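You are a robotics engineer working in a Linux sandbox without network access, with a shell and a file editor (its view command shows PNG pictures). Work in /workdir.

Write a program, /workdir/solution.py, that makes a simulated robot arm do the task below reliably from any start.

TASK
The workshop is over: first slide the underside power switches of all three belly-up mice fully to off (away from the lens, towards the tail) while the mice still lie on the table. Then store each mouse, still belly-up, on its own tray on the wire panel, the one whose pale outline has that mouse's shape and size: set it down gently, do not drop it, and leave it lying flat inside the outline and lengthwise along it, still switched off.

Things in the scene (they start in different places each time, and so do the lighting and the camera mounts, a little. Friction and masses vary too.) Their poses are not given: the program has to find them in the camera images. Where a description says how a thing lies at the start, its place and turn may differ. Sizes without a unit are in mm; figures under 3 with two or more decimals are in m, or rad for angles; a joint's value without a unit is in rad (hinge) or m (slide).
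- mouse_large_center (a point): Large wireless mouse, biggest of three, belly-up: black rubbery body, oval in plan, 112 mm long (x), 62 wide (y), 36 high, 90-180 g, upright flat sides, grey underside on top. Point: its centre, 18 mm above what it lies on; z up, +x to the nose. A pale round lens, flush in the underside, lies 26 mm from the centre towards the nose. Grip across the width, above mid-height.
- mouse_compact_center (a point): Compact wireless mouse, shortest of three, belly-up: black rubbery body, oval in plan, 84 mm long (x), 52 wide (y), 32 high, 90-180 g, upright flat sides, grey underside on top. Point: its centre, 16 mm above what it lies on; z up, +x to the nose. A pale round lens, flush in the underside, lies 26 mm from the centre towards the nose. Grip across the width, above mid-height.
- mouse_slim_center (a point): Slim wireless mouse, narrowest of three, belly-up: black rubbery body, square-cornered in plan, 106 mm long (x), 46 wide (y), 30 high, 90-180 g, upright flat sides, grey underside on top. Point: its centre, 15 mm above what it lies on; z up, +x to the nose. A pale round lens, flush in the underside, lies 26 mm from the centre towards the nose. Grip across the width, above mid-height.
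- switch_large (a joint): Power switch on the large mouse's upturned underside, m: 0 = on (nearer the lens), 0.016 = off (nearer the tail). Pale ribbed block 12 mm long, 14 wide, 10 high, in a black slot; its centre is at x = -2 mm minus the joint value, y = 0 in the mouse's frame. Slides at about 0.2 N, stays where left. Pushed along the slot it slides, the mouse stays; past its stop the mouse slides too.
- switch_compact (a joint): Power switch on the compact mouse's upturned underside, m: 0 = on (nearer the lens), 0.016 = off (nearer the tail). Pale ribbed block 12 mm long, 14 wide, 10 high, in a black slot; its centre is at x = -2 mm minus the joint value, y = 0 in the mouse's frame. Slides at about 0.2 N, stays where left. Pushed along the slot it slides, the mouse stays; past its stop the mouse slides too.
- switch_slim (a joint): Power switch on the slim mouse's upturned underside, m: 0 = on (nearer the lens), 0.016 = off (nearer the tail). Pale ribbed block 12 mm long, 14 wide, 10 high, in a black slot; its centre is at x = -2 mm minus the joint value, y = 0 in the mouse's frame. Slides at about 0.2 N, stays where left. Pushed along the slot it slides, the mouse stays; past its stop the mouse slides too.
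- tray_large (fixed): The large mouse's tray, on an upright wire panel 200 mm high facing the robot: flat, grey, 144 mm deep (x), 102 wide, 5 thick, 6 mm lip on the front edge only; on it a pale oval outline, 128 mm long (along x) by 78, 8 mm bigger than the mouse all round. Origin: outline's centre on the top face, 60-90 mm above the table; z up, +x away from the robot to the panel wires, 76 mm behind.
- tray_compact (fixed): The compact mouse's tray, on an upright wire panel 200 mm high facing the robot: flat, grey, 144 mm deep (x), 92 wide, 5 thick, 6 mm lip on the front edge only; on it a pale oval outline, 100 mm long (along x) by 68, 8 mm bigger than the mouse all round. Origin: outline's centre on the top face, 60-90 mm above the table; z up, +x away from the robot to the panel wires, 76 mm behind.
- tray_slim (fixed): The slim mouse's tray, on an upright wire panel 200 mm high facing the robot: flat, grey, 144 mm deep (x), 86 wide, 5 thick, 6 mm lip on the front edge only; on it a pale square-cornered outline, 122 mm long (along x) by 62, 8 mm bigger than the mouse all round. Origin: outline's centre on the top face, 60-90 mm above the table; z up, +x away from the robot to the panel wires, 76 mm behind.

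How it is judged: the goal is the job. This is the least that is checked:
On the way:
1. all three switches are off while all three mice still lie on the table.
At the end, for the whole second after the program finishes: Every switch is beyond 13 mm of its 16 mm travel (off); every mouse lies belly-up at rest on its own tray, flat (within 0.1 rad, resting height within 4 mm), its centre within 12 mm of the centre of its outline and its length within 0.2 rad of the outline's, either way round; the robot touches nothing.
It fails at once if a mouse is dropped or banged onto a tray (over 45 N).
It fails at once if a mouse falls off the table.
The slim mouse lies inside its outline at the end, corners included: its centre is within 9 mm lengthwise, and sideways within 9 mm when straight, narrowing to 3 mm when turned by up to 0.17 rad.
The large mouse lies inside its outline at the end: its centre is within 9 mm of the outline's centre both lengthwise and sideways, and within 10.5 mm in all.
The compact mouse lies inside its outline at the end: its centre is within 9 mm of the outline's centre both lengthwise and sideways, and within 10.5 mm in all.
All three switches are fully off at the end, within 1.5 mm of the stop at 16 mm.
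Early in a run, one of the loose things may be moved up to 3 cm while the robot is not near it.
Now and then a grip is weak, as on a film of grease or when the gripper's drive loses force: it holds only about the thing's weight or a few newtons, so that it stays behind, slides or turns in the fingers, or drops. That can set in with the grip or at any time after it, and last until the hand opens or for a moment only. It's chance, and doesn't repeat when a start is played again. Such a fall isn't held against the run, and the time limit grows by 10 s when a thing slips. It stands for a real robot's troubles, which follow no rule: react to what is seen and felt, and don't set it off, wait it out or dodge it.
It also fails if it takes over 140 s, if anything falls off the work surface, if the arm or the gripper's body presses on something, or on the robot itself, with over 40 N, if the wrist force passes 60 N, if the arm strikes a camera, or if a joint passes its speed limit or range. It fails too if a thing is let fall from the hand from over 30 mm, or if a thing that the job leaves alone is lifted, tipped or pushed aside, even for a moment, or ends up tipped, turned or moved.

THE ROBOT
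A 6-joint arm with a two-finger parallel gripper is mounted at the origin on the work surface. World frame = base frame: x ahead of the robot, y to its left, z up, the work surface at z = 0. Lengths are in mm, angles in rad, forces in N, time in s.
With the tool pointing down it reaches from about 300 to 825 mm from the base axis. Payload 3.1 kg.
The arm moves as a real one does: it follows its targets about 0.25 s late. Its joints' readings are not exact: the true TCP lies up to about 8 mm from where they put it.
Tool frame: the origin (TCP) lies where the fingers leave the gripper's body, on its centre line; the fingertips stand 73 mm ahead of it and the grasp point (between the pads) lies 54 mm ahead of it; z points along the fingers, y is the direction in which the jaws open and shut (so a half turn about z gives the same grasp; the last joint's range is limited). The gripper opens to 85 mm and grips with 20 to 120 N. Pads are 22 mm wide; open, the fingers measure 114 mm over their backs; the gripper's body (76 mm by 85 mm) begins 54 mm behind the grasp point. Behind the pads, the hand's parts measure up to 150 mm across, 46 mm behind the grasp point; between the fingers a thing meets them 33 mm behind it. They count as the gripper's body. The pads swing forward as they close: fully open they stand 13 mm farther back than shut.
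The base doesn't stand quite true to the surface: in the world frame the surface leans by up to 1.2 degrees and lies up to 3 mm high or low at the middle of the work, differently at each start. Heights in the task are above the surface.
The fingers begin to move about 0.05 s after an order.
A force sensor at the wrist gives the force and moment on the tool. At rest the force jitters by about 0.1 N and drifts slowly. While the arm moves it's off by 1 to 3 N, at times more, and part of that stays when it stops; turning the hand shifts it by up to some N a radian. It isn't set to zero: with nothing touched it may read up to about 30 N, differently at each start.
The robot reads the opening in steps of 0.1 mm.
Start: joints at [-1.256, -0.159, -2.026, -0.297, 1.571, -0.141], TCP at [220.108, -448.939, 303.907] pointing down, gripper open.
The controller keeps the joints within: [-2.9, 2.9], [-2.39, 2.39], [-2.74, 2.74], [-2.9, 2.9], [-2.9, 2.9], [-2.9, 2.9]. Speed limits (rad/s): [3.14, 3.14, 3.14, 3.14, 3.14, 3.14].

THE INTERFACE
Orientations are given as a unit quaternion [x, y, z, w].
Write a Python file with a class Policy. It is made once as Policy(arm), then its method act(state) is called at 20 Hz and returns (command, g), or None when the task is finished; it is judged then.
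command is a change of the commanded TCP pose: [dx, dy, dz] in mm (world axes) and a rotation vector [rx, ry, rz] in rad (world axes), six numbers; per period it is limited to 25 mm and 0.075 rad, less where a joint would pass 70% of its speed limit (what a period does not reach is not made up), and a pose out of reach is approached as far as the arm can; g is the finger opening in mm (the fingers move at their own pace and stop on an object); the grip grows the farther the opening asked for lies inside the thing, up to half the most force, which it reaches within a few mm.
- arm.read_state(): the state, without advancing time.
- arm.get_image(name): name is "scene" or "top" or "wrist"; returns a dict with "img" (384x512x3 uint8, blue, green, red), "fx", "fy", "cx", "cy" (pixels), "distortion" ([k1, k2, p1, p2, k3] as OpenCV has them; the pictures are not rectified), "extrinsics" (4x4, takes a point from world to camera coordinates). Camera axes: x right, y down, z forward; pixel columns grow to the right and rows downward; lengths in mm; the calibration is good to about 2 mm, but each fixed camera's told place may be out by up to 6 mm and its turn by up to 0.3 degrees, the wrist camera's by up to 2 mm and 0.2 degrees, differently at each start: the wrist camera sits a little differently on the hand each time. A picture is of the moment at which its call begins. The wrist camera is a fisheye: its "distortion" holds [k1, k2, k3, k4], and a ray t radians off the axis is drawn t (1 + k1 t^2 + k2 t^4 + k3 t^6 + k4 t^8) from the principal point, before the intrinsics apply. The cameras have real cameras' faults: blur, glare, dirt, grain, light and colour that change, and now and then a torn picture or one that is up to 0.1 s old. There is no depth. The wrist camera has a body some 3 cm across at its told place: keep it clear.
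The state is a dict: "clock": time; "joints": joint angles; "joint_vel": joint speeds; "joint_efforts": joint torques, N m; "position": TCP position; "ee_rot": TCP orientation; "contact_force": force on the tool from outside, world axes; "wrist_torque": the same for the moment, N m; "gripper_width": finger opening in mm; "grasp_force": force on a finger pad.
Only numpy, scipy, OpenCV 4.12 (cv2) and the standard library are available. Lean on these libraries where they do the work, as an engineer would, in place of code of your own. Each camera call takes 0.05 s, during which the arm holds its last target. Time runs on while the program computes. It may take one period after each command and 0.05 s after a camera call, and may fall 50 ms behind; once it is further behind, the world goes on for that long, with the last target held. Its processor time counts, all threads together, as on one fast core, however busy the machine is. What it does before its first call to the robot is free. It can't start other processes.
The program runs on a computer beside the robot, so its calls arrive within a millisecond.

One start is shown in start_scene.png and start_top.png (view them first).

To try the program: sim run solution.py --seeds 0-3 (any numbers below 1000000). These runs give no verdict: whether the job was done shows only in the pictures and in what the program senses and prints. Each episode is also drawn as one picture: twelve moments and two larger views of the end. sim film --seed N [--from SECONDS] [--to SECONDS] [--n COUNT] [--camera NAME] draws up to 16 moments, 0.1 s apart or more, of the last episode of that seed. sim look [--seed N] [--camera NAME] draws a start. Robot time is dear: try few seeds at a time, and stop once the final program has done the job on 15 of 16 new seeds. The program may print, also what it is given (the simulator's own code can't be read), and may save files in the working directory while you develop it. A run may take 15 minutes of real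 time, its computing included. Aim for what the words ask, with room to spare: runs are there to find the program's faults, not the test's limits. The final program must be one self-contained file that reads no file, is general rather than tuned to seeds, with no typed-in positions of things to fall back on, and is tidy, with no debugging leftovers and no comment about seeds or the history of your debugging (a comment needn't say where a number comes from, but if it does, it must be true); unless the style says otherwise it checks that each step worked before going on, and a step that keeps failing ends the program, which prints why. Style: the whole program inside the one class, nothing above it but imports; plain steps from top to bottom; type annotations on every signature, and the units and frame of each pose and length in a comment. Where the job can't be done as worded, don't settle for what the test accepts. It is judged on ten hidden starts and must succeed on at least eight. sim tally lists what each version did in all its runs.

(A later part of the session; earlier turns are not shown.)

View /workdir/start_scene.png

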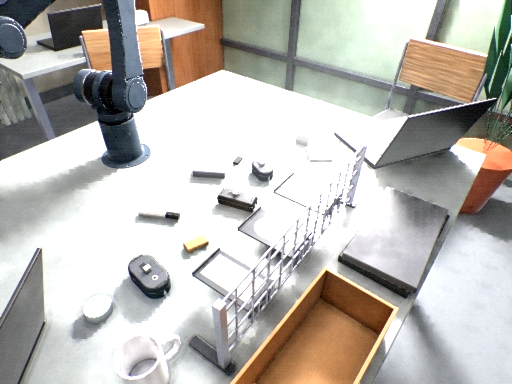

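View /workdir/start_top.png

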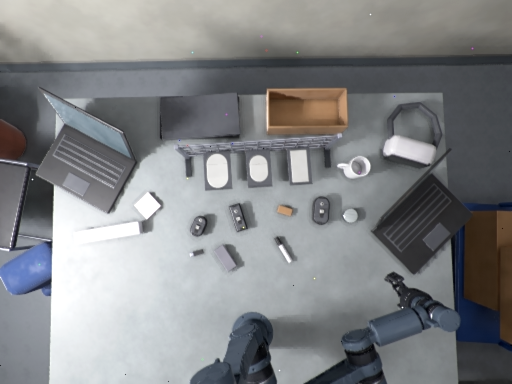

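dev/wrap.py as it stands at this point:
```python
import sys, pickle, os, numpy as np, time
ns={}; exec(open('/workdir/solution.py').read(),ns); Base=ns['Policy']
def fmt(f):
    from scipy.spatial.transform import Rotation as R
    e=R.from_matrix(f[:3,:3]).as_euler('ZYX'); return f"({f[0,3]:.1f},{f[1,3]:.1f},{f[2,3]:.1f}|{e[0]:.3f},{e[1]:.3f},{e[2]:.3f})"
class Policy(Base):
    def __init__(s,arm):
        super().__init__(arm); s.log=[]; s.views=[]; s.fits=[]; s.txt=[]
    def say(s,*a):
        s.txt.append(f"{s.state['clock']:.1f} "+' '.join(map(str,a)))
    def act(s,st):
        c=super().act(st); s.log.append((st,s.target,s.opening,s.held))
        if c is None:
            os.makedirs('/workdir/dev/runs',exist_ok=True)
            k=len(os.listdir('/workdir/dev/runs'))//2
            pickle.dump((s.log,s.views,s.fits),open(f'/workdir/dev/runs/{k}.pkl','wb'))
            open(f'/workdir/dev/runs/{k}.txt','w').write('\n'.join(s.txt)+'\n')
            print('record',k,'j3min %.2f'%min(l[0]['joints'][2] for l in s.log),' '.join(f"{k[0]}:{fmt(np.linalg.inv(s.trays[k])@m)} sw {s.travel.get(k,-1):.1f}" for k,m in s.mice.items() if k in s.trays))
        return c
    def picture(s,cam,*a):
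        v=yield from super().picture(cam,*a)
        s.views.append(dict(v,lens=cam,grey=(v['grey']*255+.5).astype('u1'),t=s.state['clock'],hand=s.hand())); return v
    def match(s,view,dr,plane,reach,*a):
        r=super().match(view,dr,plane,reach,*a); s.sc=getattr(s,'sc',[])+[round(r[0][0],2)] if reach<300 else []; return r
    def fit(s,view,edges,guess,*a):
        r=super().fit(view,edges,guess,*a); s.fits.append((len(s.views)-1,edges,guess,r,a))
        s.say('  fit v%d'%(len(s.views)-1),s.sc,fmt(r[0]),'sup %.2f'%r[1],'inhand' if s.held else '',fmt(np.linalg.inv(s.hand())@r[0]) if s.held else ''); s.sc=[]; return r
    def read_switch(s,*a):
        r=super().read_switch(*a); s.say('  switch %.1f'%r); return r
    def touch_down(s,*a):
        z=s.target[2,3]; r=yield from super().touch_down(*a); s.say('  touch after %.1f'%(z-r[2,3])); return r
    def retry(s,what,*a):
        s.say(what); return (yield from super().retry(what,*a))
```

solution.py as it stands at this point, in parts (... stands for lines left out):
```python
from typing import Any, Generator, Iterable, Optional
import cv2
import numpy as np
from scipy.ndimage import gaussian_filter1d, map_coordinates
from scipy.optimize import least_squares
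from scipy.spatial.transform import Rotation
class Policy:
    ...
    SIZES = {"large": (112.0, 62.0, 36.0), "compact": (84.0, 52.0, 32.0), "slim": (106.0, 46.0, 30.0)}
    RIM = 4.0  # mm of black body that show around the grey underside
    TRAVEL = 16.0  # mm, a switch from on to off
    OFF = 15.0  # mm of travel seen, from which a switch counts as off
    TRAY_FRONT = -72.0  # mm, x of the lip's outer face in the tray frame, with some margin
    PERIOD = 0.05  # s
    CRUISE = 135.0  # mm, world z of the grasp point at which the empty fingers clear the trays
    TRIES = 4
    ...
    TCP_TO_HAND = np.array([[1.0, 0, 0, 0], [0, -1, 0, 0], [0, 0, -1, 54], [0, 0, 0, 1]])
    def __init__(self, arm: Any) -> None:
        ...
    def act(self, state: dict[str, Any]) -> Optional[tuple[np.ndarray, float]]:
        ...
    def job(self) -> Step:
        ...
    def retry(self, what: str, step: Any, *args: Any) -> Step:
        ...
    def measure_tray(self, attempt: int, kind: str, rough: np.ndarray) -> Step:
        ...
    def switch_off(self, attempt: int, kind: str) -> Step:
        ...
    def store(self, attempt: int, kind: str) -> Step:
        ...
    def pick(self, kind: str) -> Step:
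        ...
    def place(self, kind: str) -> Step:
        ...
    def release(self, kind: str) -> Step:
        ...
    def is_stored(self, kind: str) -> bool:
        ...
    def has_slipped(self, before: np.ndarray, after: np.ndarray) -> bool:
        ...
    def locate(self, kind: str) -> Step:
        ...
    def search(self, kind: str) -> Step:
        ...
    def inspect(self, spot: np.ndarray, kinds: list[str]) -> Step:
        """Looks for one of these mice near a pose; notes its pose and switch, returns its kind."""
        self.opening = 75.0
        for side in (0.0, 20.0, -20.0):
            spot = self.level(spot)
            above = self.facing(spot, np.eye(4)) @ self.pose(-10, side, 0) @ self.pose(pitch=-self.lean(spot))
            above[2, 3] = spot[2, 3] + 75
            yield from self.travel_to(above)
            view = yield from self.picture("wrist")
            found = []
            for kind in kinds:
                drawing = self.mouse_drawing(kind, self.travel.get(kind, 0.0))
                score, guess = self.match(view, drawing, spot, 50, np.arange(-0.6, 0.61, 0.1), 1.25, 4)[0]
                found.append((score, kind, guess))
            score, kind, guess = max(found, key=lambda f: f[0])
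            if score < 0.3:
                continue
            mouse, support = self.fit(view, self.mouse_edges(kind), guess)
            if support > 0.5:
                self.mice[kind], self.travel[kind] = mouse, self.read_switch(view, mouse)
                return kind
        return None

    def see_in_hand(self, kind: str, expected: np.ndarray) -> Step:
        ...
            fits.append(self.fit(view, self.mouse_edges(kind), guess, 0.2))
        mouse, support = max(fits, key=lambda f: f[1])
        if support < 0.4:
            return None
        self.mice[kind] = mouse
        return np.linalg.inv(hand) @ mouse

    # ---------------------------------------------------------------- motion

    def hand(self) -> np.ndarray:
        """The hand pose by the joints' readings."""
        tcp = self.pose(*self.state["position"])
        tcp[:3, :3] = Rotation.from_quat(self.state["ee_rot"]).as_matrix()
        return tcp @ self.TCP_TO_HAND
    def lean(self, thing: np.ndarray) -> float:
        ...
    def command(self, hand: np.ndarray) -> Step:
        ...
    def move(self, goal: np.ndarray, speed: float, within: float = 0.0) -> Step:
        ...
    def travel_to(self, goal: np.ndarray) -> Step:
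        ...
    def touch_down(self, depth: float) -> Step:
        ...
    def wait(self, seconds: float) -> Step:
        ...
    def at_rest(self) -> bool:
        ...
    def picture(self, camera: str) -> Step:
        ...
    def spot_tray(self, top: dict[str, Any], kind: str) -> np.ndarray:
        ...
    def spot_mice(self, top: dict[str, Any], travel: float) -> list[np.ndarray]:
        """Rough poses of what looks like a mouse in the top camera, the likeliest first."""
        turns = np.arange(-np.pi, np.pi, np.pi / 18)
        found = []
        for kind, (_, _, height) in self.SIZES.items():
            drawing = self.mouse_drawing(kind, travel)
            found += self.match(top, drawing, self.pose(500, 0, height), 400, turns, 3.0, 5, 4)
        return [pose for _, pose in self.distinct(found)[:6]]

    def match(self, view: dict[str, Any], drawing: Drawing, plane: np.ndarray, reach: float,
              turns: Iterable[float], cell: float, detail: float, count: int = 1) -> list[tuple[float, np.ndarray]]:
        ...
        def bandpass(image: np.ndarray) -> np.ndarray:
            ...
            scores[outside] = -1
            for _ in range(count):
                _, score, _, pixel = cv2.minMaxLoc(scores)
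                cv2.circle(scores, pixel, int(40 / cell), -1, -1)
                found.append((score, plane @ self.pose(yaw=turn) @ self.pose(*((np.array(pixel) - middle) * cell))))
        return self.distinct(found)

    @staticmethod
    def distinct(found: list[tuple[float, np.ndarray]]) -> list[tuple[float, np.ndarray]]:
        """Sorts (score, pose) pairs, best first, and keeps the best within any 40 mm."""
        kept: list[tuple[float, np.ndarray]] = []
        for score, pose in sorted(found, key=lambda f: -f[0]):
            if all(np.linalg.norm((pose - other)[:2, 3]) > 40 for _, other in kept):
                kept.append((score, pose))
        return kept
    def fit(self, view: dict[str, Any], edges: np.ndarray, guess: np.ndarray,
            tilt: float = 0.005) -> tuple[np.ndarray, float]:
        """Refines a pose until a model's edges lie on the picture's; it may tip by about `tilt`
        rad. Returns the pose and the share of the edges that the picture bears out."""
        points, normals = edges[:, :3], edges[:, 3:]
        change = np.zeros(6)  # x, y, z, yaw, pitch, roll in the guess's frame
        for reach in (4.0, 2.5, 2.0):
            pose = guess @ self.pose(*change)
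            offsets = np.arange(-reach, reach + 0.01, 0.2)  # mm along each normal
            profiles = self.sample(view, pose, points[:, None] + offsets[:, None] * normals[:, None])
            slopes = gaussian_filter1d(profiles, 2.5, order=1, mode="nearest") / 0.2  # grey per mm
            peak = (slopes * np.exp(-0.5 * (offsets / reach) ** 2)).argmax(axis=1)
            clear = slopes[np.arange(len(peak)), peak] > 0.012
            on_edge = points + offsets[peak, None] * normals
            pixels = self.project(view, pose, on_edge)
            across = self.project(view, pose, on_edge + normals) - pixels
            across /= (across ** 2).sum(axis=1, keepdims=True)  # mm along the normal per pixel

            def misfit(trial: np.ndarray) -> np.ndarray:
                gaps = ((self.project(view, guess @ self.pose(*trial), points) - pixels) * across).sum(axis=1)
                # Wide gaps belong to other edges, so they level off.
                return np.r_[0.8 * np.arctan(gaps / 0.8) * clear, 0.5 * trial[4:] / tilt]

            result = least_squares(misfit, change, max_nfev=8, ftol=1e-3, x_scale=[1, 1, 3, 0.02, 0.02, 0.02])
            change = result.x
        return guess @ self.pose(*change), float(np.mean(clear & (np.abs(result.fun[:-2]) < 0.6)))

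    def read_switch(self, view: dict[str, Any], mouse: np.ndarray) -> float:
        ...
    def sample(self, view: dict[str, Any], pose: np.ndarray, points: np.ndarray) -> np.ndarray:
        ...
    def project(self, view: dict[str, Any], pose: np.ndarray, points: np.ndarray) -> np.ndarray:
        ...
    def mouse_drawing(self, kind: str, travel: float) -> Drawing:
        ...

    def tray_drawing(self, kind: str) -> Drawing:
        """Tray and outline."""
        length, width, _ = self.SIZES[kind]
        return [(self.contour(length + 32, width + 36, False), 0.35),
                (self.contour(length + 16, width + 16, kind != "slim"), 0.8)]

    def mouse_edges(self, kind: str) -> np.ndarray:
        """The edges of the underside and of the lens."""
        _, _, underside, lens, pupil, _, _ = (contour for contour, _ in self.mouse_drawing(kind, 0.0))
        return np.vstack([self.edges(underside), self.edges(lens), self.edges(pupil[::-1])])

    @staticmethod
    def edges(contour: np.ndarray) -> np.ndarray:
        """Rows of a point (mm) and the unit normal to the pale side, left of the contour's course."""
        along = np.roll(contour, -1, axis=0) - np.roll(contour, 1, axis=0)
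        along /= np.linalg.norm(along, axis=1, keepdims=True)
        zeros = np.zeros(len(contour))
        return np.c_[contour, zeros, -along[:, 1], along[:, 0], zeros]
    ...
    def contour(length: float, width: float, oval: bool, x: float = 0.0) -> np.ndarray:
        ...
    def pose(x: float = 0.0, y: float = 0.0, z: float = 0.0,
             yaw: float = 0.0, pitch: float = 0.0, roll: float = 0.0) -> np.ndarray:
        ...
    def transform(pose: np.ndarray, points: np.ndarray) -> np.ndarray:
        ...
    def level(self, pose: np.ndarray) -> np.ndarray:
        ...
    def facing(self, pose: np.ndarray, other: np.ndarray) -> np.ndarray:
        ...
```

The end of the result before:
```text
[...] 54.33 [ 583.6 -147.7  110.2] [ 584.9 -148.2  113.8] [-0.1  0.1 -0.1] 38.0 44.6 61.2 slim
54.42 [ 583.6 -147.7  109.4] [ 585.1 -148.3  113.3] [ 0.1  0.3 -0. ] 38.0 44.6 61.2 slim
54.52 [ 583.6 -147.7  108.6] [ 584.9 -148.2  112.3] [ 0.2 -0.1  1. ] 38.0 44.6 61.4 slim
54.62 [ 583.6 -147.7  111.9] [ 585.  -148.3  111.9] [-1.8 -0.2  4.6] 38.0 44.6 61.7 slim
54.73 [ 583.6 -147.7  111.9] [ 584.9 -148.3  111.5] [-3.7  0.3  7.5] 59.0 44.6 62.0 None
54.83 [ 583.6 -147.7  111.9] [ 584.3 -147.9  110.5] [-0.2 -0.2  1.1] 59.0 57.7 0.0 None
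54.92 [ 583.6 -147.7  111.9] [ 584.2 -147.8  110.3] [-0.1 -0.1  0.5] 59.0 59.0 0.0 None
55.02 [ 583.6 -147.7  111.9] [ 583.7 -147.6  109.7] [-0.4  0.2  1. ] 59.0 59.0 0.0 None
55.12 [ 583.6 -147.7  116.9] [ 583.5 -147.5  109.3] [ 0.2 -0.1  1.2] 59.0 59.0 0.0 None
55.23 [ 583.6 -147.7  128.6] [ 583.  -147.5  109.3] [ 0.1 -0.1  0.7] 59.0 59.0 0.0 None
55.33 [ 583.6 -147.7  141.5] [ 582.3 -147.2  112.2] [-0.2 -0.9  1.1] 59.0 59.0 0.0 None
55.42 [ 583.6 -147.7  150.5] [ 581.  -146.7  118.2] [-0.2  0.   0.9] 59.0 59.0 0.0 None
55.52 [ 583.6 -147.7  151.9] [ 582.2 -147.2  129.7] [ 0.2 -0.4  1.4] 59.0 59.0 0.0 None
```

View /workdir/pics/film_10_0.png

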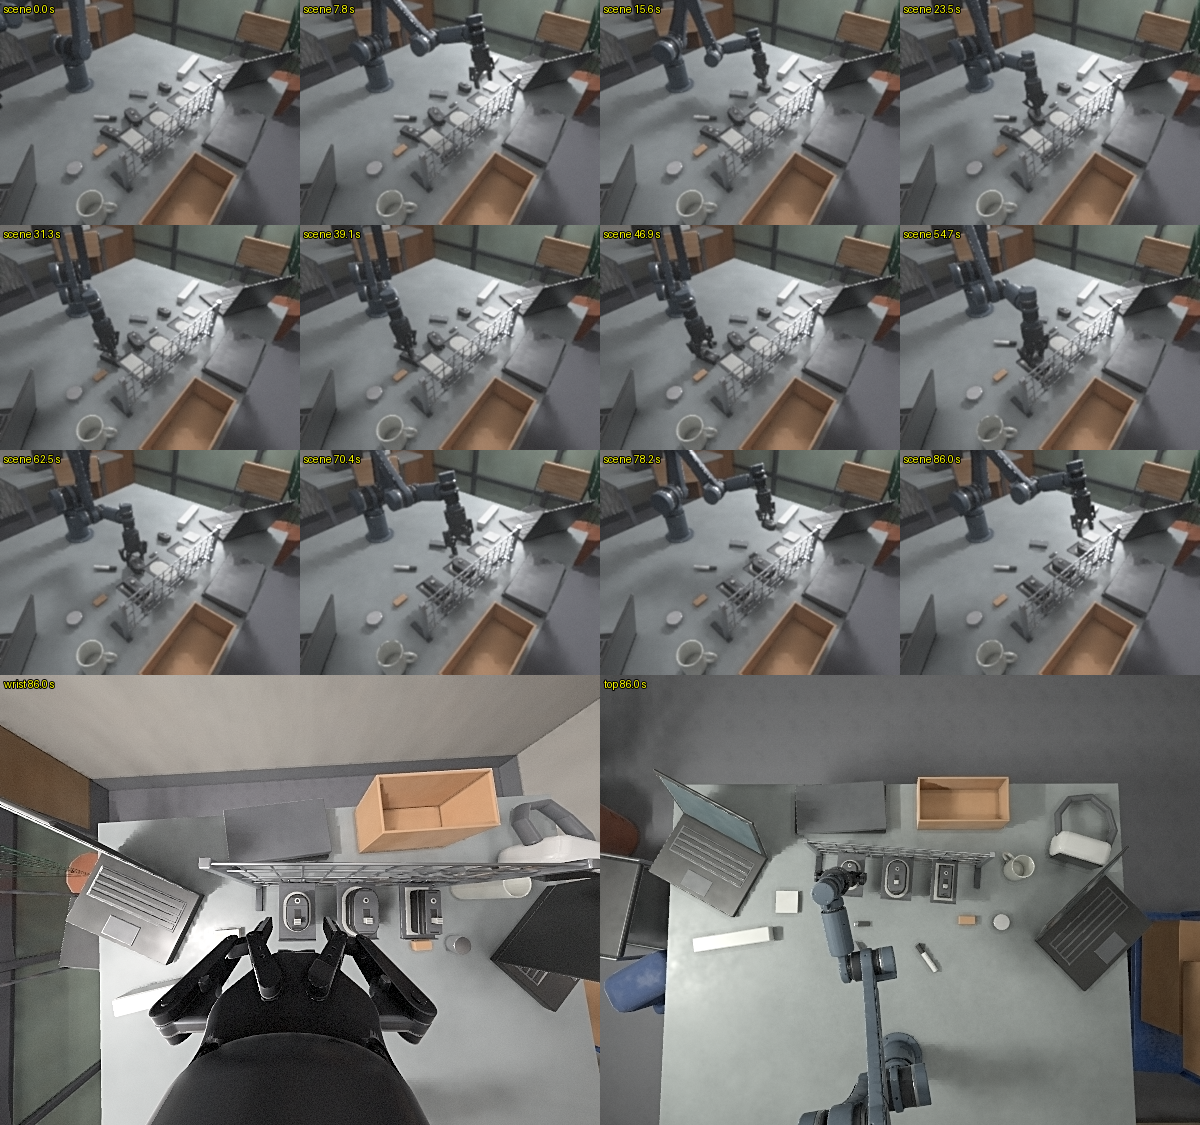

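```bash
cd /workdir; cat > dev/ov.py <<'E'
import sys;sys.path.insert(0,'dev')
import pickle,cv2,numpy as np
from wrap import Base,fmt
P=Base(None)
def load(k):
    log,views,fits=pickle.load(open(f'dev/runs/{k}.pkl','rb'))
    for v in views: v['grey']=v['grey'].astype('f4')/255; v['cam']=v['lens']; v['lens']=cv2.fisheye if v['lens']=='wrist' else cv2
    return log,views,fits
if __name__=='__main__':
    out=[]
    for a in sys.argv[1:]:
        k,i=a.split(':');i=int(i);log,views,fits=load(k);v=views[i]
        im=cv2.resize(v['grey'][130:300,180:350],None,fx=3,fy=3,interpolation=cv2.INTER_CUBIC)
        im=cv2.cvtColor((np.clip(im/np.percentile(im,98),0,1)*255).astype('u1'),cv2.COLOR_GRAY2BGR)
        fs=[f for f in fits if f[0]==i]
        if fs:
            f=max(fs,key=lambda f:f[3][1])
            for p in P.project(v,f[3][0],f[1][::2,:3]): cv2.circle(im,(int((p[0]-180+.5)*3),int((p[1]-130+.5)*3)),1,(0,0,255),-1)
        cv2.putText(im,a,(5,20),0,.7,(0,255,0),2);out.append(im)
    while len(out)%3: out.append(out[0]*0)
    cv2.imwrite('dev/a.png',np.vstack([np.hstack(out[i:i+3]) for i in range(0,len(out),3)]))
E
python3 dev/ov.py 0:9 0:13 0:14 0:17 0:18 0:19 0:21 0:22 0:23
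```

View /workdir/dev/a.png

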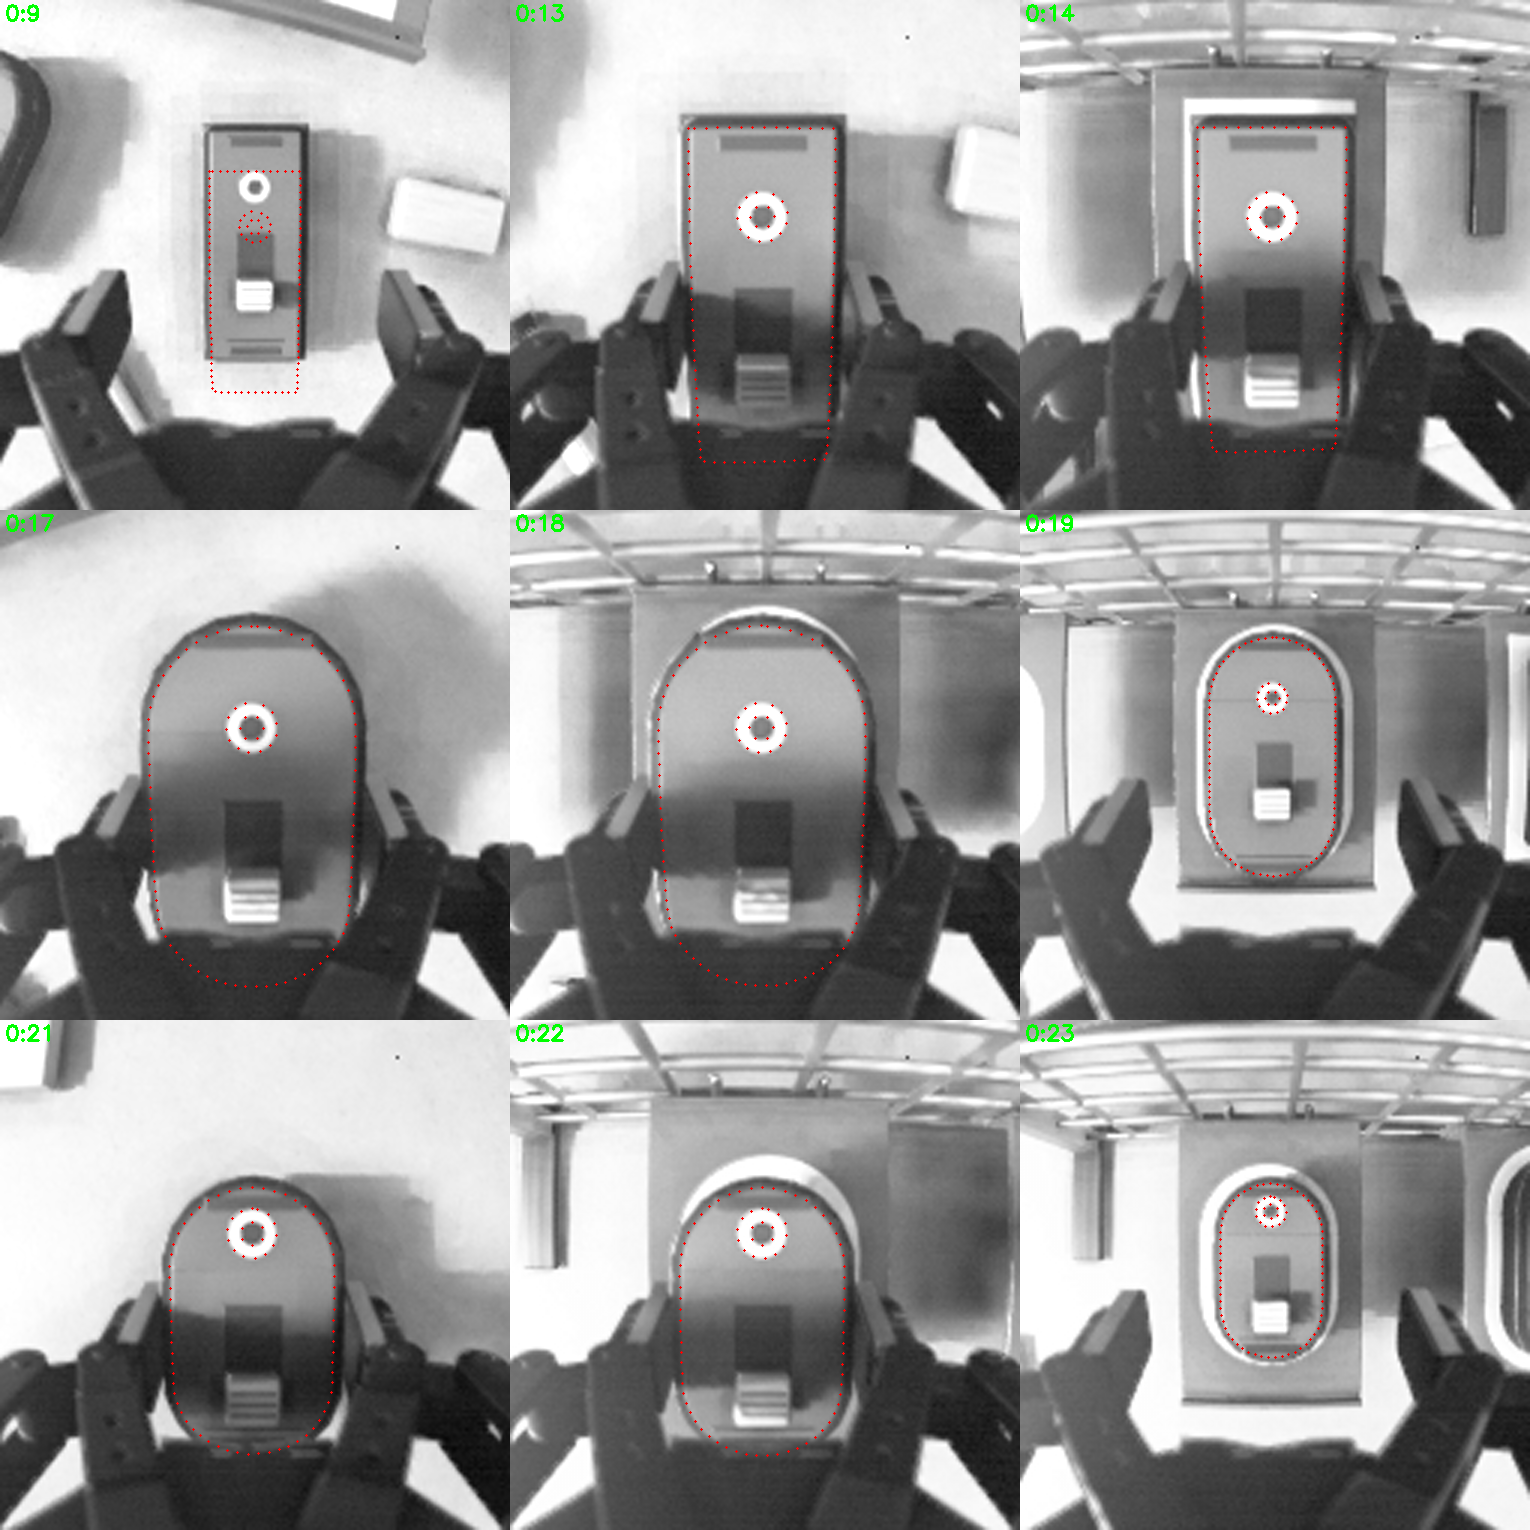

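```bash
cd /workdir; python3 - <<'E'
s=open('solution.py').read()
old=s[s.index("            found = []\n            for kind in kinds:"):s.index("    # ---------------------------------------------------------------- motion")]
new='''            guesses = []
            for kind in kinds:
                for travel in (0.0, self.TRAVEL) if kind in self.mice else (0.0,):
                    drawing = self.mouse_drawing(kind, travel)
                    score, guess = self.match(view, drawing, spot, 50, np.arange(-0.6, 0.61, 0.1), 1.5, 4)[0]
                    guesses.append((score, kind, travel, guess))
            for score, kind, travel, guess in sorted(guesses, key=lambda g: -g[0]):
                if score > 0.3:
                    mouse, support = self.fit(view, self.mouse_edges(kind, travel), guess)
                    if support > 0.65:
                        self.mice[kind], self.travel[kind] = mouse, self.read_switch(view, mouse)
                        return kind
        return None

    def see_in_hand(self, kind: str, expected: np.ndarray) -> Step:
        """Returns the held mouse's pose in the hand frame, or None if it is not seen there."""
        view = yield from self.picture("wrist")
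        hand = self.hand()
        drawing = self.mouse_drawing(kind, self.TRAVEL)
        edges = self.mouse_edges(kind, self.TRAVEL)
        edges = edges[edges[:, 0] > -28]  # the palm hides the tail
        mouse, support = self.fit(view, edges, hand @ expected, 0.1)
        for drop, pitch in ((0, 0), (10, 0), (5, 0.25), (5, -0.25)):
            if support < 0.8:
                slipped = hand @ expected @ self.pose(z=-drop, pitch=pitch)
                guess = self.match(view, drawing, slipped, 15, [0.0], 1.0, 4)[0][1]
                mouse, support = max((mouse, support), self.fit(view, edges, guess, 0.1), key=lambda f: f[1])
        if support < 0.6:
            return None
        self.mice[kind] = mouse
        return np.linalg.inv(hand) @ mouse

'''
s=s.replace(old,new)
old=s[s.index("    def mouse_edges"):s.index("    @staticmethod\n    def edges")]
new='''    def mouse_edges(self, kind: str, travel: float) -> np.ndarray:
        """The edges of the underside, of the lens, and of the slot away from the switch."""
        _, _, underside, lens, pupil, slot, _ = (contour for contour, _ in self.mouse_drawing(kind, travel))
        slot = self.edges(slot[::-1])
        return np.vstack([self.edges(underside), self.edges(lens), self.edges(pupil[::-1]),
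                          slot[np.abs(slot[:, 0] + 2 + travel) > 12]])

'''
s=s.replace(old,new)
s=s.replace("0.5 * trial[4:] / tilt]","0.5 * trial[4:] / [tilt, 0.005]]").replace("it may tip by about `tilt`","it may pitch by about `tilt`")
open('solution.py','w').write(s)
E
time sim run dev/wrap.py --seeds 1-4; for i in 1 2 3 4; do echo == $i; cat dev/runs/$i.txt; done
```

```text
seed 1: ran (80.97 s, 2.97 s of it while the program computed)
  peaks (forces smoothed over 0.04 s; joint_speed as a share of its limit): {'wrist_N': 11.74, 'joint_speed': 0.44}
  printed:
    All three mice are switched off and stored.
    record 2 j3min -2.61 c:(0.5,-0.4,31.9|-0.002,-0.001,0.000) sw 15.5 s:(-0.0,-0.2,31.1|-0.003,-0.001,-0.001) sw 15.6 l:(0.1,0.4,36.0|-0.001,0.004,0.000) sw 15.2
seed 2: stopped at 96.48 s: the arm or the gripper's body pressed on something with over 40 N (gripper body on panel_c8) (96.48 s, 5.03 s of it while the program computed)
  peaks (forces smoothed over 0.04 s; joint_speed as a share of its limit): {'wrist_N': 44.93, 'joint_speed': 0.44}
  printed:
    57.1 s, storing the slim mouse: it did not come up with the fingers
    79.2 s, storing the large mouse: the hand ran into something
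    79.2 s, storing the large mouse: the hand ran into something
    96.4 s, storing the large mouse: the hand ran into something
seed 3: ran (79.83 s, 3.52 s of it while the program computed)
  peaks (forces smoothed over 0.04 s; joint_speed as a share of its limit): {'wrist_N': 11.41, 'joint_speed': 0.52}
  printed:
    All three mice are switched off and stored.
    record 1 j3min -2.63 l:(-0.0,1.0,35.4|0.003,-0.002,0.001) sw 15.7 s:(0.7,0.6,28.9|-0.000,0.001,-0.003) sw 16.0 c:(-0.2,0.5,30.7|-0.001,0.002,0.001) sw 16.3
seed 4: stopped at 83.88 s: the force at the wrist passed 60 N (83.88 s, 4.49 s of it while the program computed)
  peaks (forces smoothed over 0.04 s; joint_speed as a share of its limit): {'wrist_N': 76.5, 'joint_speed': 0.39}
  printed:
    73.1 s, storing the compact mouse: the hand ran into something
seed 1 drawn, picture: /workdir/pics/film_14_1.png
seed 2 drawn, picture: /workdir/pics/film_14_2.png
seed 3 drawn, picture: /workdir/pics/film_14_3.png
seed 4 drawn, picture: /workdir/pics/film_14_4.png
4 run
== 1
0.1 measuring the large tray
5.2   fit v1 [0.71, 0.85, 0.88, 0.73, 0.55] (591.8,-131.9,72.5|0.023,0.000,0.000) sup 1.00  
5.2 measuring the compact tray
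6.8   fit v2 [0.78, 0.89, 0.87, 0.75, 0.6] (588.1,22.5,70.2|0.018,-0.000,0.000) sup 1.00  
6.8 measuring the slim tray
8.3   fit v3 [0.59, 0.7, 0.87, 0.92, 0.84] (584.3,176.7,81.5|0.024,-0.003,0.004) sup 1.00  
10.1   fit v4 [0.58, 0.29, 0.25] (462.3,251.0,33.3|-0.218,-0.005,0.002) sup 0.90  
10.1   switch 0.4
10.1 switching the large mouse off
13.1   touch after 7.1
17.0   fit v5 [0.5, 0.69] (459.5,251.8,32.5|-0.224,0.002,0.001) sup 0.90  
17.0   switch 16.2
20.0   fit v6 [0.34, 0.58] (434.1,-38.4,25.7|-0.503,-0.001,0.000) sup 0.85  
20.0   switch 1.9
20.0 switching the slim mouse off
23.2   touch after 7.4
27.1   fit v7 [0.51, 0.66] (432.0,-37.0,24.2|-0.506,-0.004,0.001) sup 0.90  
27.1   switch 16.6
29.8   fit v8 [0.59] (410.1,-251.1,24.7|0.079,-0.000,0.001) sup 0.97  
29.8   switch 3.4
29.8 switching the compact mouse off
32.8   touch after 6.3
36.6   fit v9 [0.55, 0.75] (408.1,-251.2,25.0|0.084,-0.001,0.001) sup 0.98  
36.6   switch 16.3
36.6 storing the compact mouse
37.5   fit v10 [0.55, 0.77] (408.1,-251.3,25.2|0.083,-0.002,0.001) sup 0.95  
37.5   switch 16.4
41.2   fit v11 [] (408.2,-252.8,35.6|0.079,-0.025,0.004) sup 0.99 inhand (2.8,-1.2,5.6|-0.003,0.274,0.003)
44.9   fit v12 [] (588.0,22.3,122.6|0.015,0.002,0.002) sup 0.98 inhand (3.0,-1.0,5.8|-0.006,0.277,0.003)
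47.3   touch after 5.8
49.4   fit v13 [0.39, 0.63] (587.8,22.9,100.9|0.016,0.002,0.001) sup 0.93  
49.4   switch 16.3
49.4 storing the slim mouse
51.6   fit v14 [0.54, 0.67] (431.8,-36.9,23.5|-0.509,-0.006,0.001) sup 0.91  
51.6   switch 16.4
55.3   fit v15 [] (431.7,-38.9,35.5|-0.510,-0.002,-0.000) sup 0.97 inhand (3.4,-1.3,6.3|-0.001,0.212,-0.000)
58.7   fit v16 [] (584.1,177.0,131.2|0.026,-0.026,0.005) sup 0.98 inhand (3.4,-1.3,5.9|0.001,0.190,0.001)
61.1   touch after 5.8
63.1   fit v17 [0.44, 0.57] (584.9,177.2,110.5|0.023,-0.002,0.000) sup 0.93  
63.1   switch 16.0
63.1 storing the large mouse
65.1   fit v18 [0.51, 0.73] (459.5,251.8,33.0|-0.225,-0.004,0.002) sup 0.92  
65.1   switch 16.3
69.0   fit v19 [] (459.8,250.3,42.9|-0.228,-0.018,0.000) sup 0.98 inhand (3.1,-1.2,7.3|-0.002,0.305,-0.002)
73.8   fit v20 [] (591.5,-132.6,128.5|0.022,0.003,0.002) sup 0.97 inhand (3.1,-1.2,7.1|-0.001,0.309,0.000)
76.2   touch after 6.1
78.2   fit v21 [0.29, 0.52] (591.7,-130.9,107.9|0.026,-0.002,0.001) sup 0.96  
78.2   switch 15.7
== 2
0.4 measuring the compact tray
5.3   fit v1 [0.6, 0.77, 0.89, 0.9, 0.79] (618.7,-95.6,80.0|0.079,0.000,-0.000) sup 1.00  
5.3 measuring the slim tray
6.9   fit v2 [0.89, 0.93, 0.85, 0.7, 0.6] (605.6,58.6,65.5|0.082,0.003,0.001) sup 1.00  
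6.9 measuring the large tray
8.4   fit v3 [0.5, 0.67, 0.83, 0.87, 0.74] (593.2,212.0,81.9|0.084,0.000,0.000) sup 1.00  
10.5   fit v4 [0.26, 0.64, 0.3] (390.5,206.6,32.9|-0.009,0.003,0.001) sup 0.97  
10.5   switch 2.0
10.5 switching the compact mouse off
13.8   touch after 7.1
17.6   fit v5 [0.46, 0.76] (386.4,206.9,32.2|-0.009,0.002,-0.001) sup 0.95  
17.6   switch 15.6
20.4   fit v6 [0.25, 0.59] (486.9,-27.6,29.6|0.305,0.003,0.000) sup 1.00  
20.4   switch 2.6
20.4 switching the slim mouse off
23.6   touch after 7.0
27.4   fit v7 [0.58, 0.79] (483.3,-29.0,29.1|0.313,-0.001,0.000) sup 0.95  
27.4   switch 15.6
30.2   fit v8 [0.76] (417.5,-312.6,36.9|-0.131,0.004,0.002) sup 0.89  
30.2   switch -0.0
30.2 switching the large mouse off
33.3   touch after 6.8
37.2   fit v9 [0.5, 0.8] (413.2,-311.9,37.1|-0.130,0.006,0.000) sup 0.96  
37.2   switch 15.8
37.2 storing the large mouse
38.2   fit v10 [0.5, 0.8] (413.1,-311.9,37.3|-0.131,0.004,0.000) sup 0.96  
38.2   switch 15.5
41.8   fit v11 [] (413.7,-311.7,46.8|-0.131,0.009,0.003) sup 0.97 inhand (3.1,0.4,6.6|0.001,0.325,0.003)
46.8   fit v12 [] (593.1,211.7,138.0|0.083,-0.003,0.001) sup 0.91 inhand (3.0,0.3,6.7|0.000,0.322,0.003)
49.1   touch after 6.3
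51.2   fit v13 [0.34, 0.55] (593.3,212.4,117.9|0.083,0.004,0.000) sup 0.88  
51.2   switch 15.2
51.2 storing the slim mouse
53.7   fit v14 [0.58, 0.8] (483.2,-28.9,28.6|0.309,0.005,-0.001) sup 0.95  
53.7   switch 15.9
57.4   fit v15 [] (483.7,-27.9,39.2|0.313,0.001,0.000) sup 0.94 inhand (3.2,0.2,4.9|0.003,0.303,0.003)
60.6   fit v16 [] (605.4,59.1,115.6|0.082,0.009,0.001) sup 0.94 inhand (3.3,0.2,4.7|0.002,0.310,0.002)
63.0   touch after 5.8
65.1   fit v17 [0.52, 0.68] (605.7,58.4,96.6|0.079,0.001,-0.000) sup 0.95  
65.1   switch 15.6
65.1 storing the compact mouse
67.5   fit v18 [0.51, 0.78] (386.6,206.8,33.0|-0.008,0.001,0.000) sup 0.92  
67.5   switch 15.8
71.2   fit v19 [] (387.2,207.0,43.2|-0.008,0.027,-0.000) sup 0.91 inhand (2.9,0.2,5.5|0.001,0.242,-0.000)
75.2   fit v20 [] (618.6,-95.4,132.0|0.080,-0.006,-0.001) sup 0.94 inhand (3.0,0.2,5.4|0.001,0.236,-0.000)
77.4   touch after 5.9
79.4   fit v21 [0.32, 0.63] (619.2,-96.0,111.9|0.078,-0.001,0.000) sup 0.93  
79.4   switch 15.5
== 3
== 4

real	4m3.115s
user	0m0.045s
sys	0m0.022s
cat: dev/runs/3.txt: No such file or directory
cat: dev/runs/4.txt: No such file or directory
```

View /workdir/pics/film_14_2.png

View /workdir/pics/film_14_4.png

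```bash
cd /workdir; sim film --seed 2 --from 75 --to 96.5 --n 16 --camera wrist; sim film --seed 4 --from 69 --to 84 --n 16 --camera wrist;  sim film --seed 2 --from 53 --to 58 --n 12 --camera wrist
```

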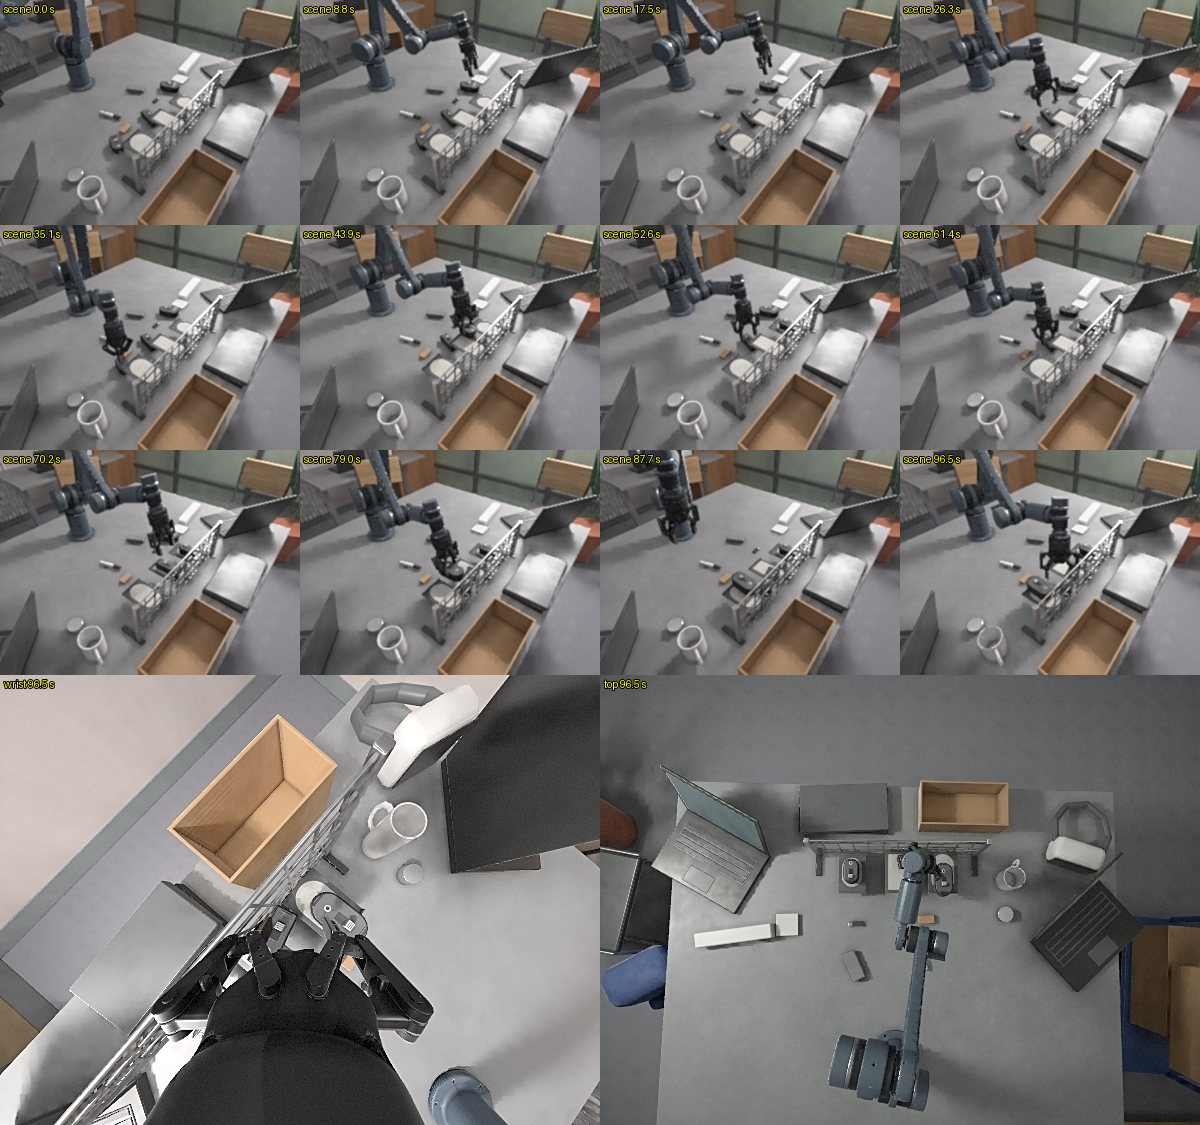

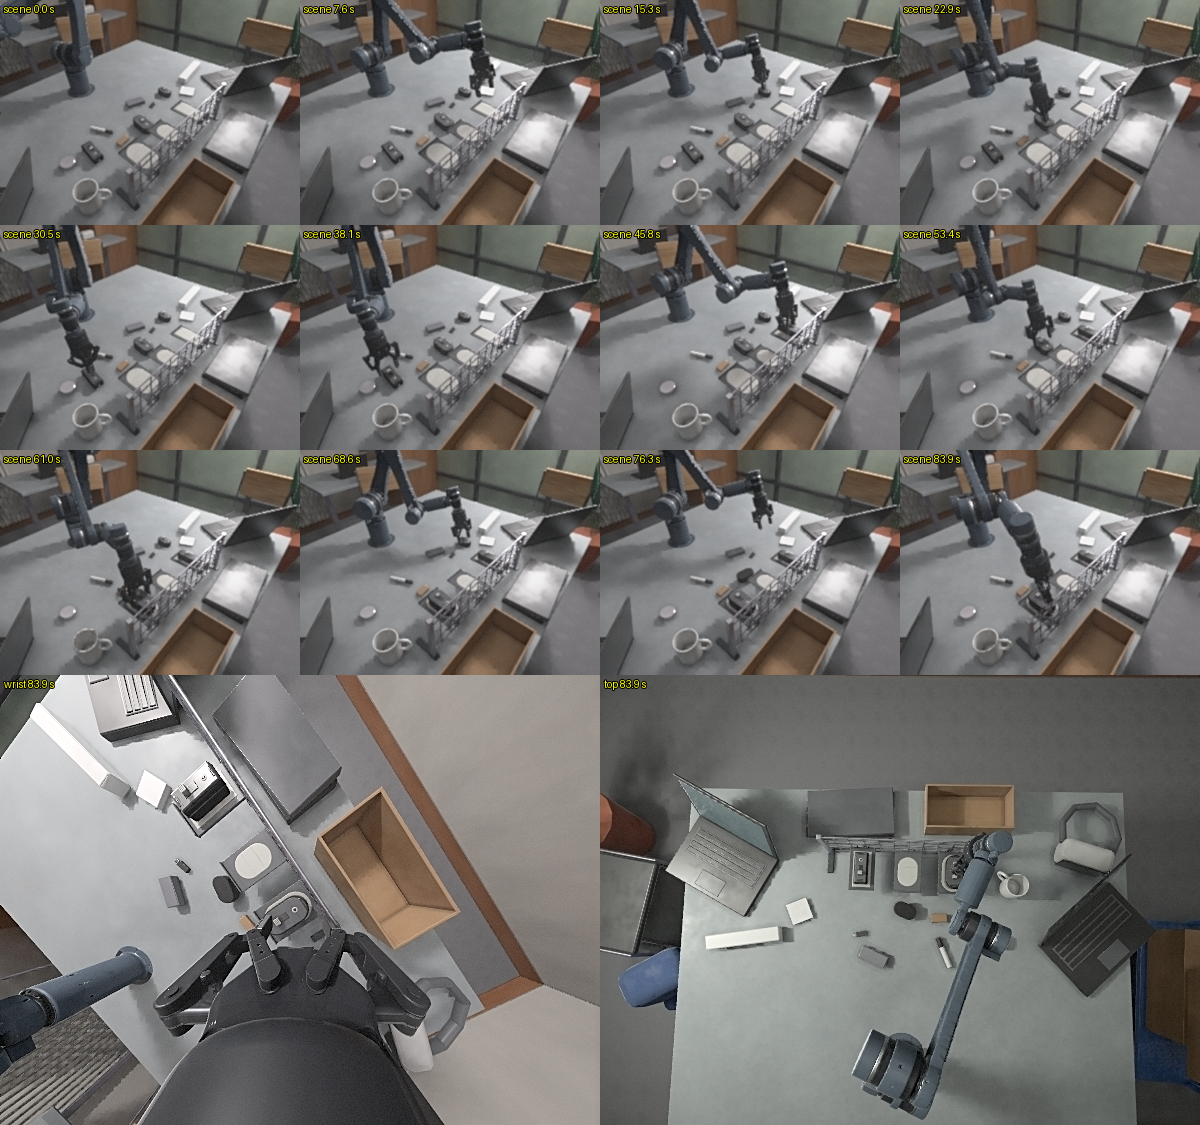

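```text
picture: /workdir/pics/part_0_2.png
picture: /workdir/pics/part_1_4.png
picture: /workdir/pics/part_2_2.png
```

View /workdir/pics/part_2_2.png

View /workdir/pics/part_1_4.png

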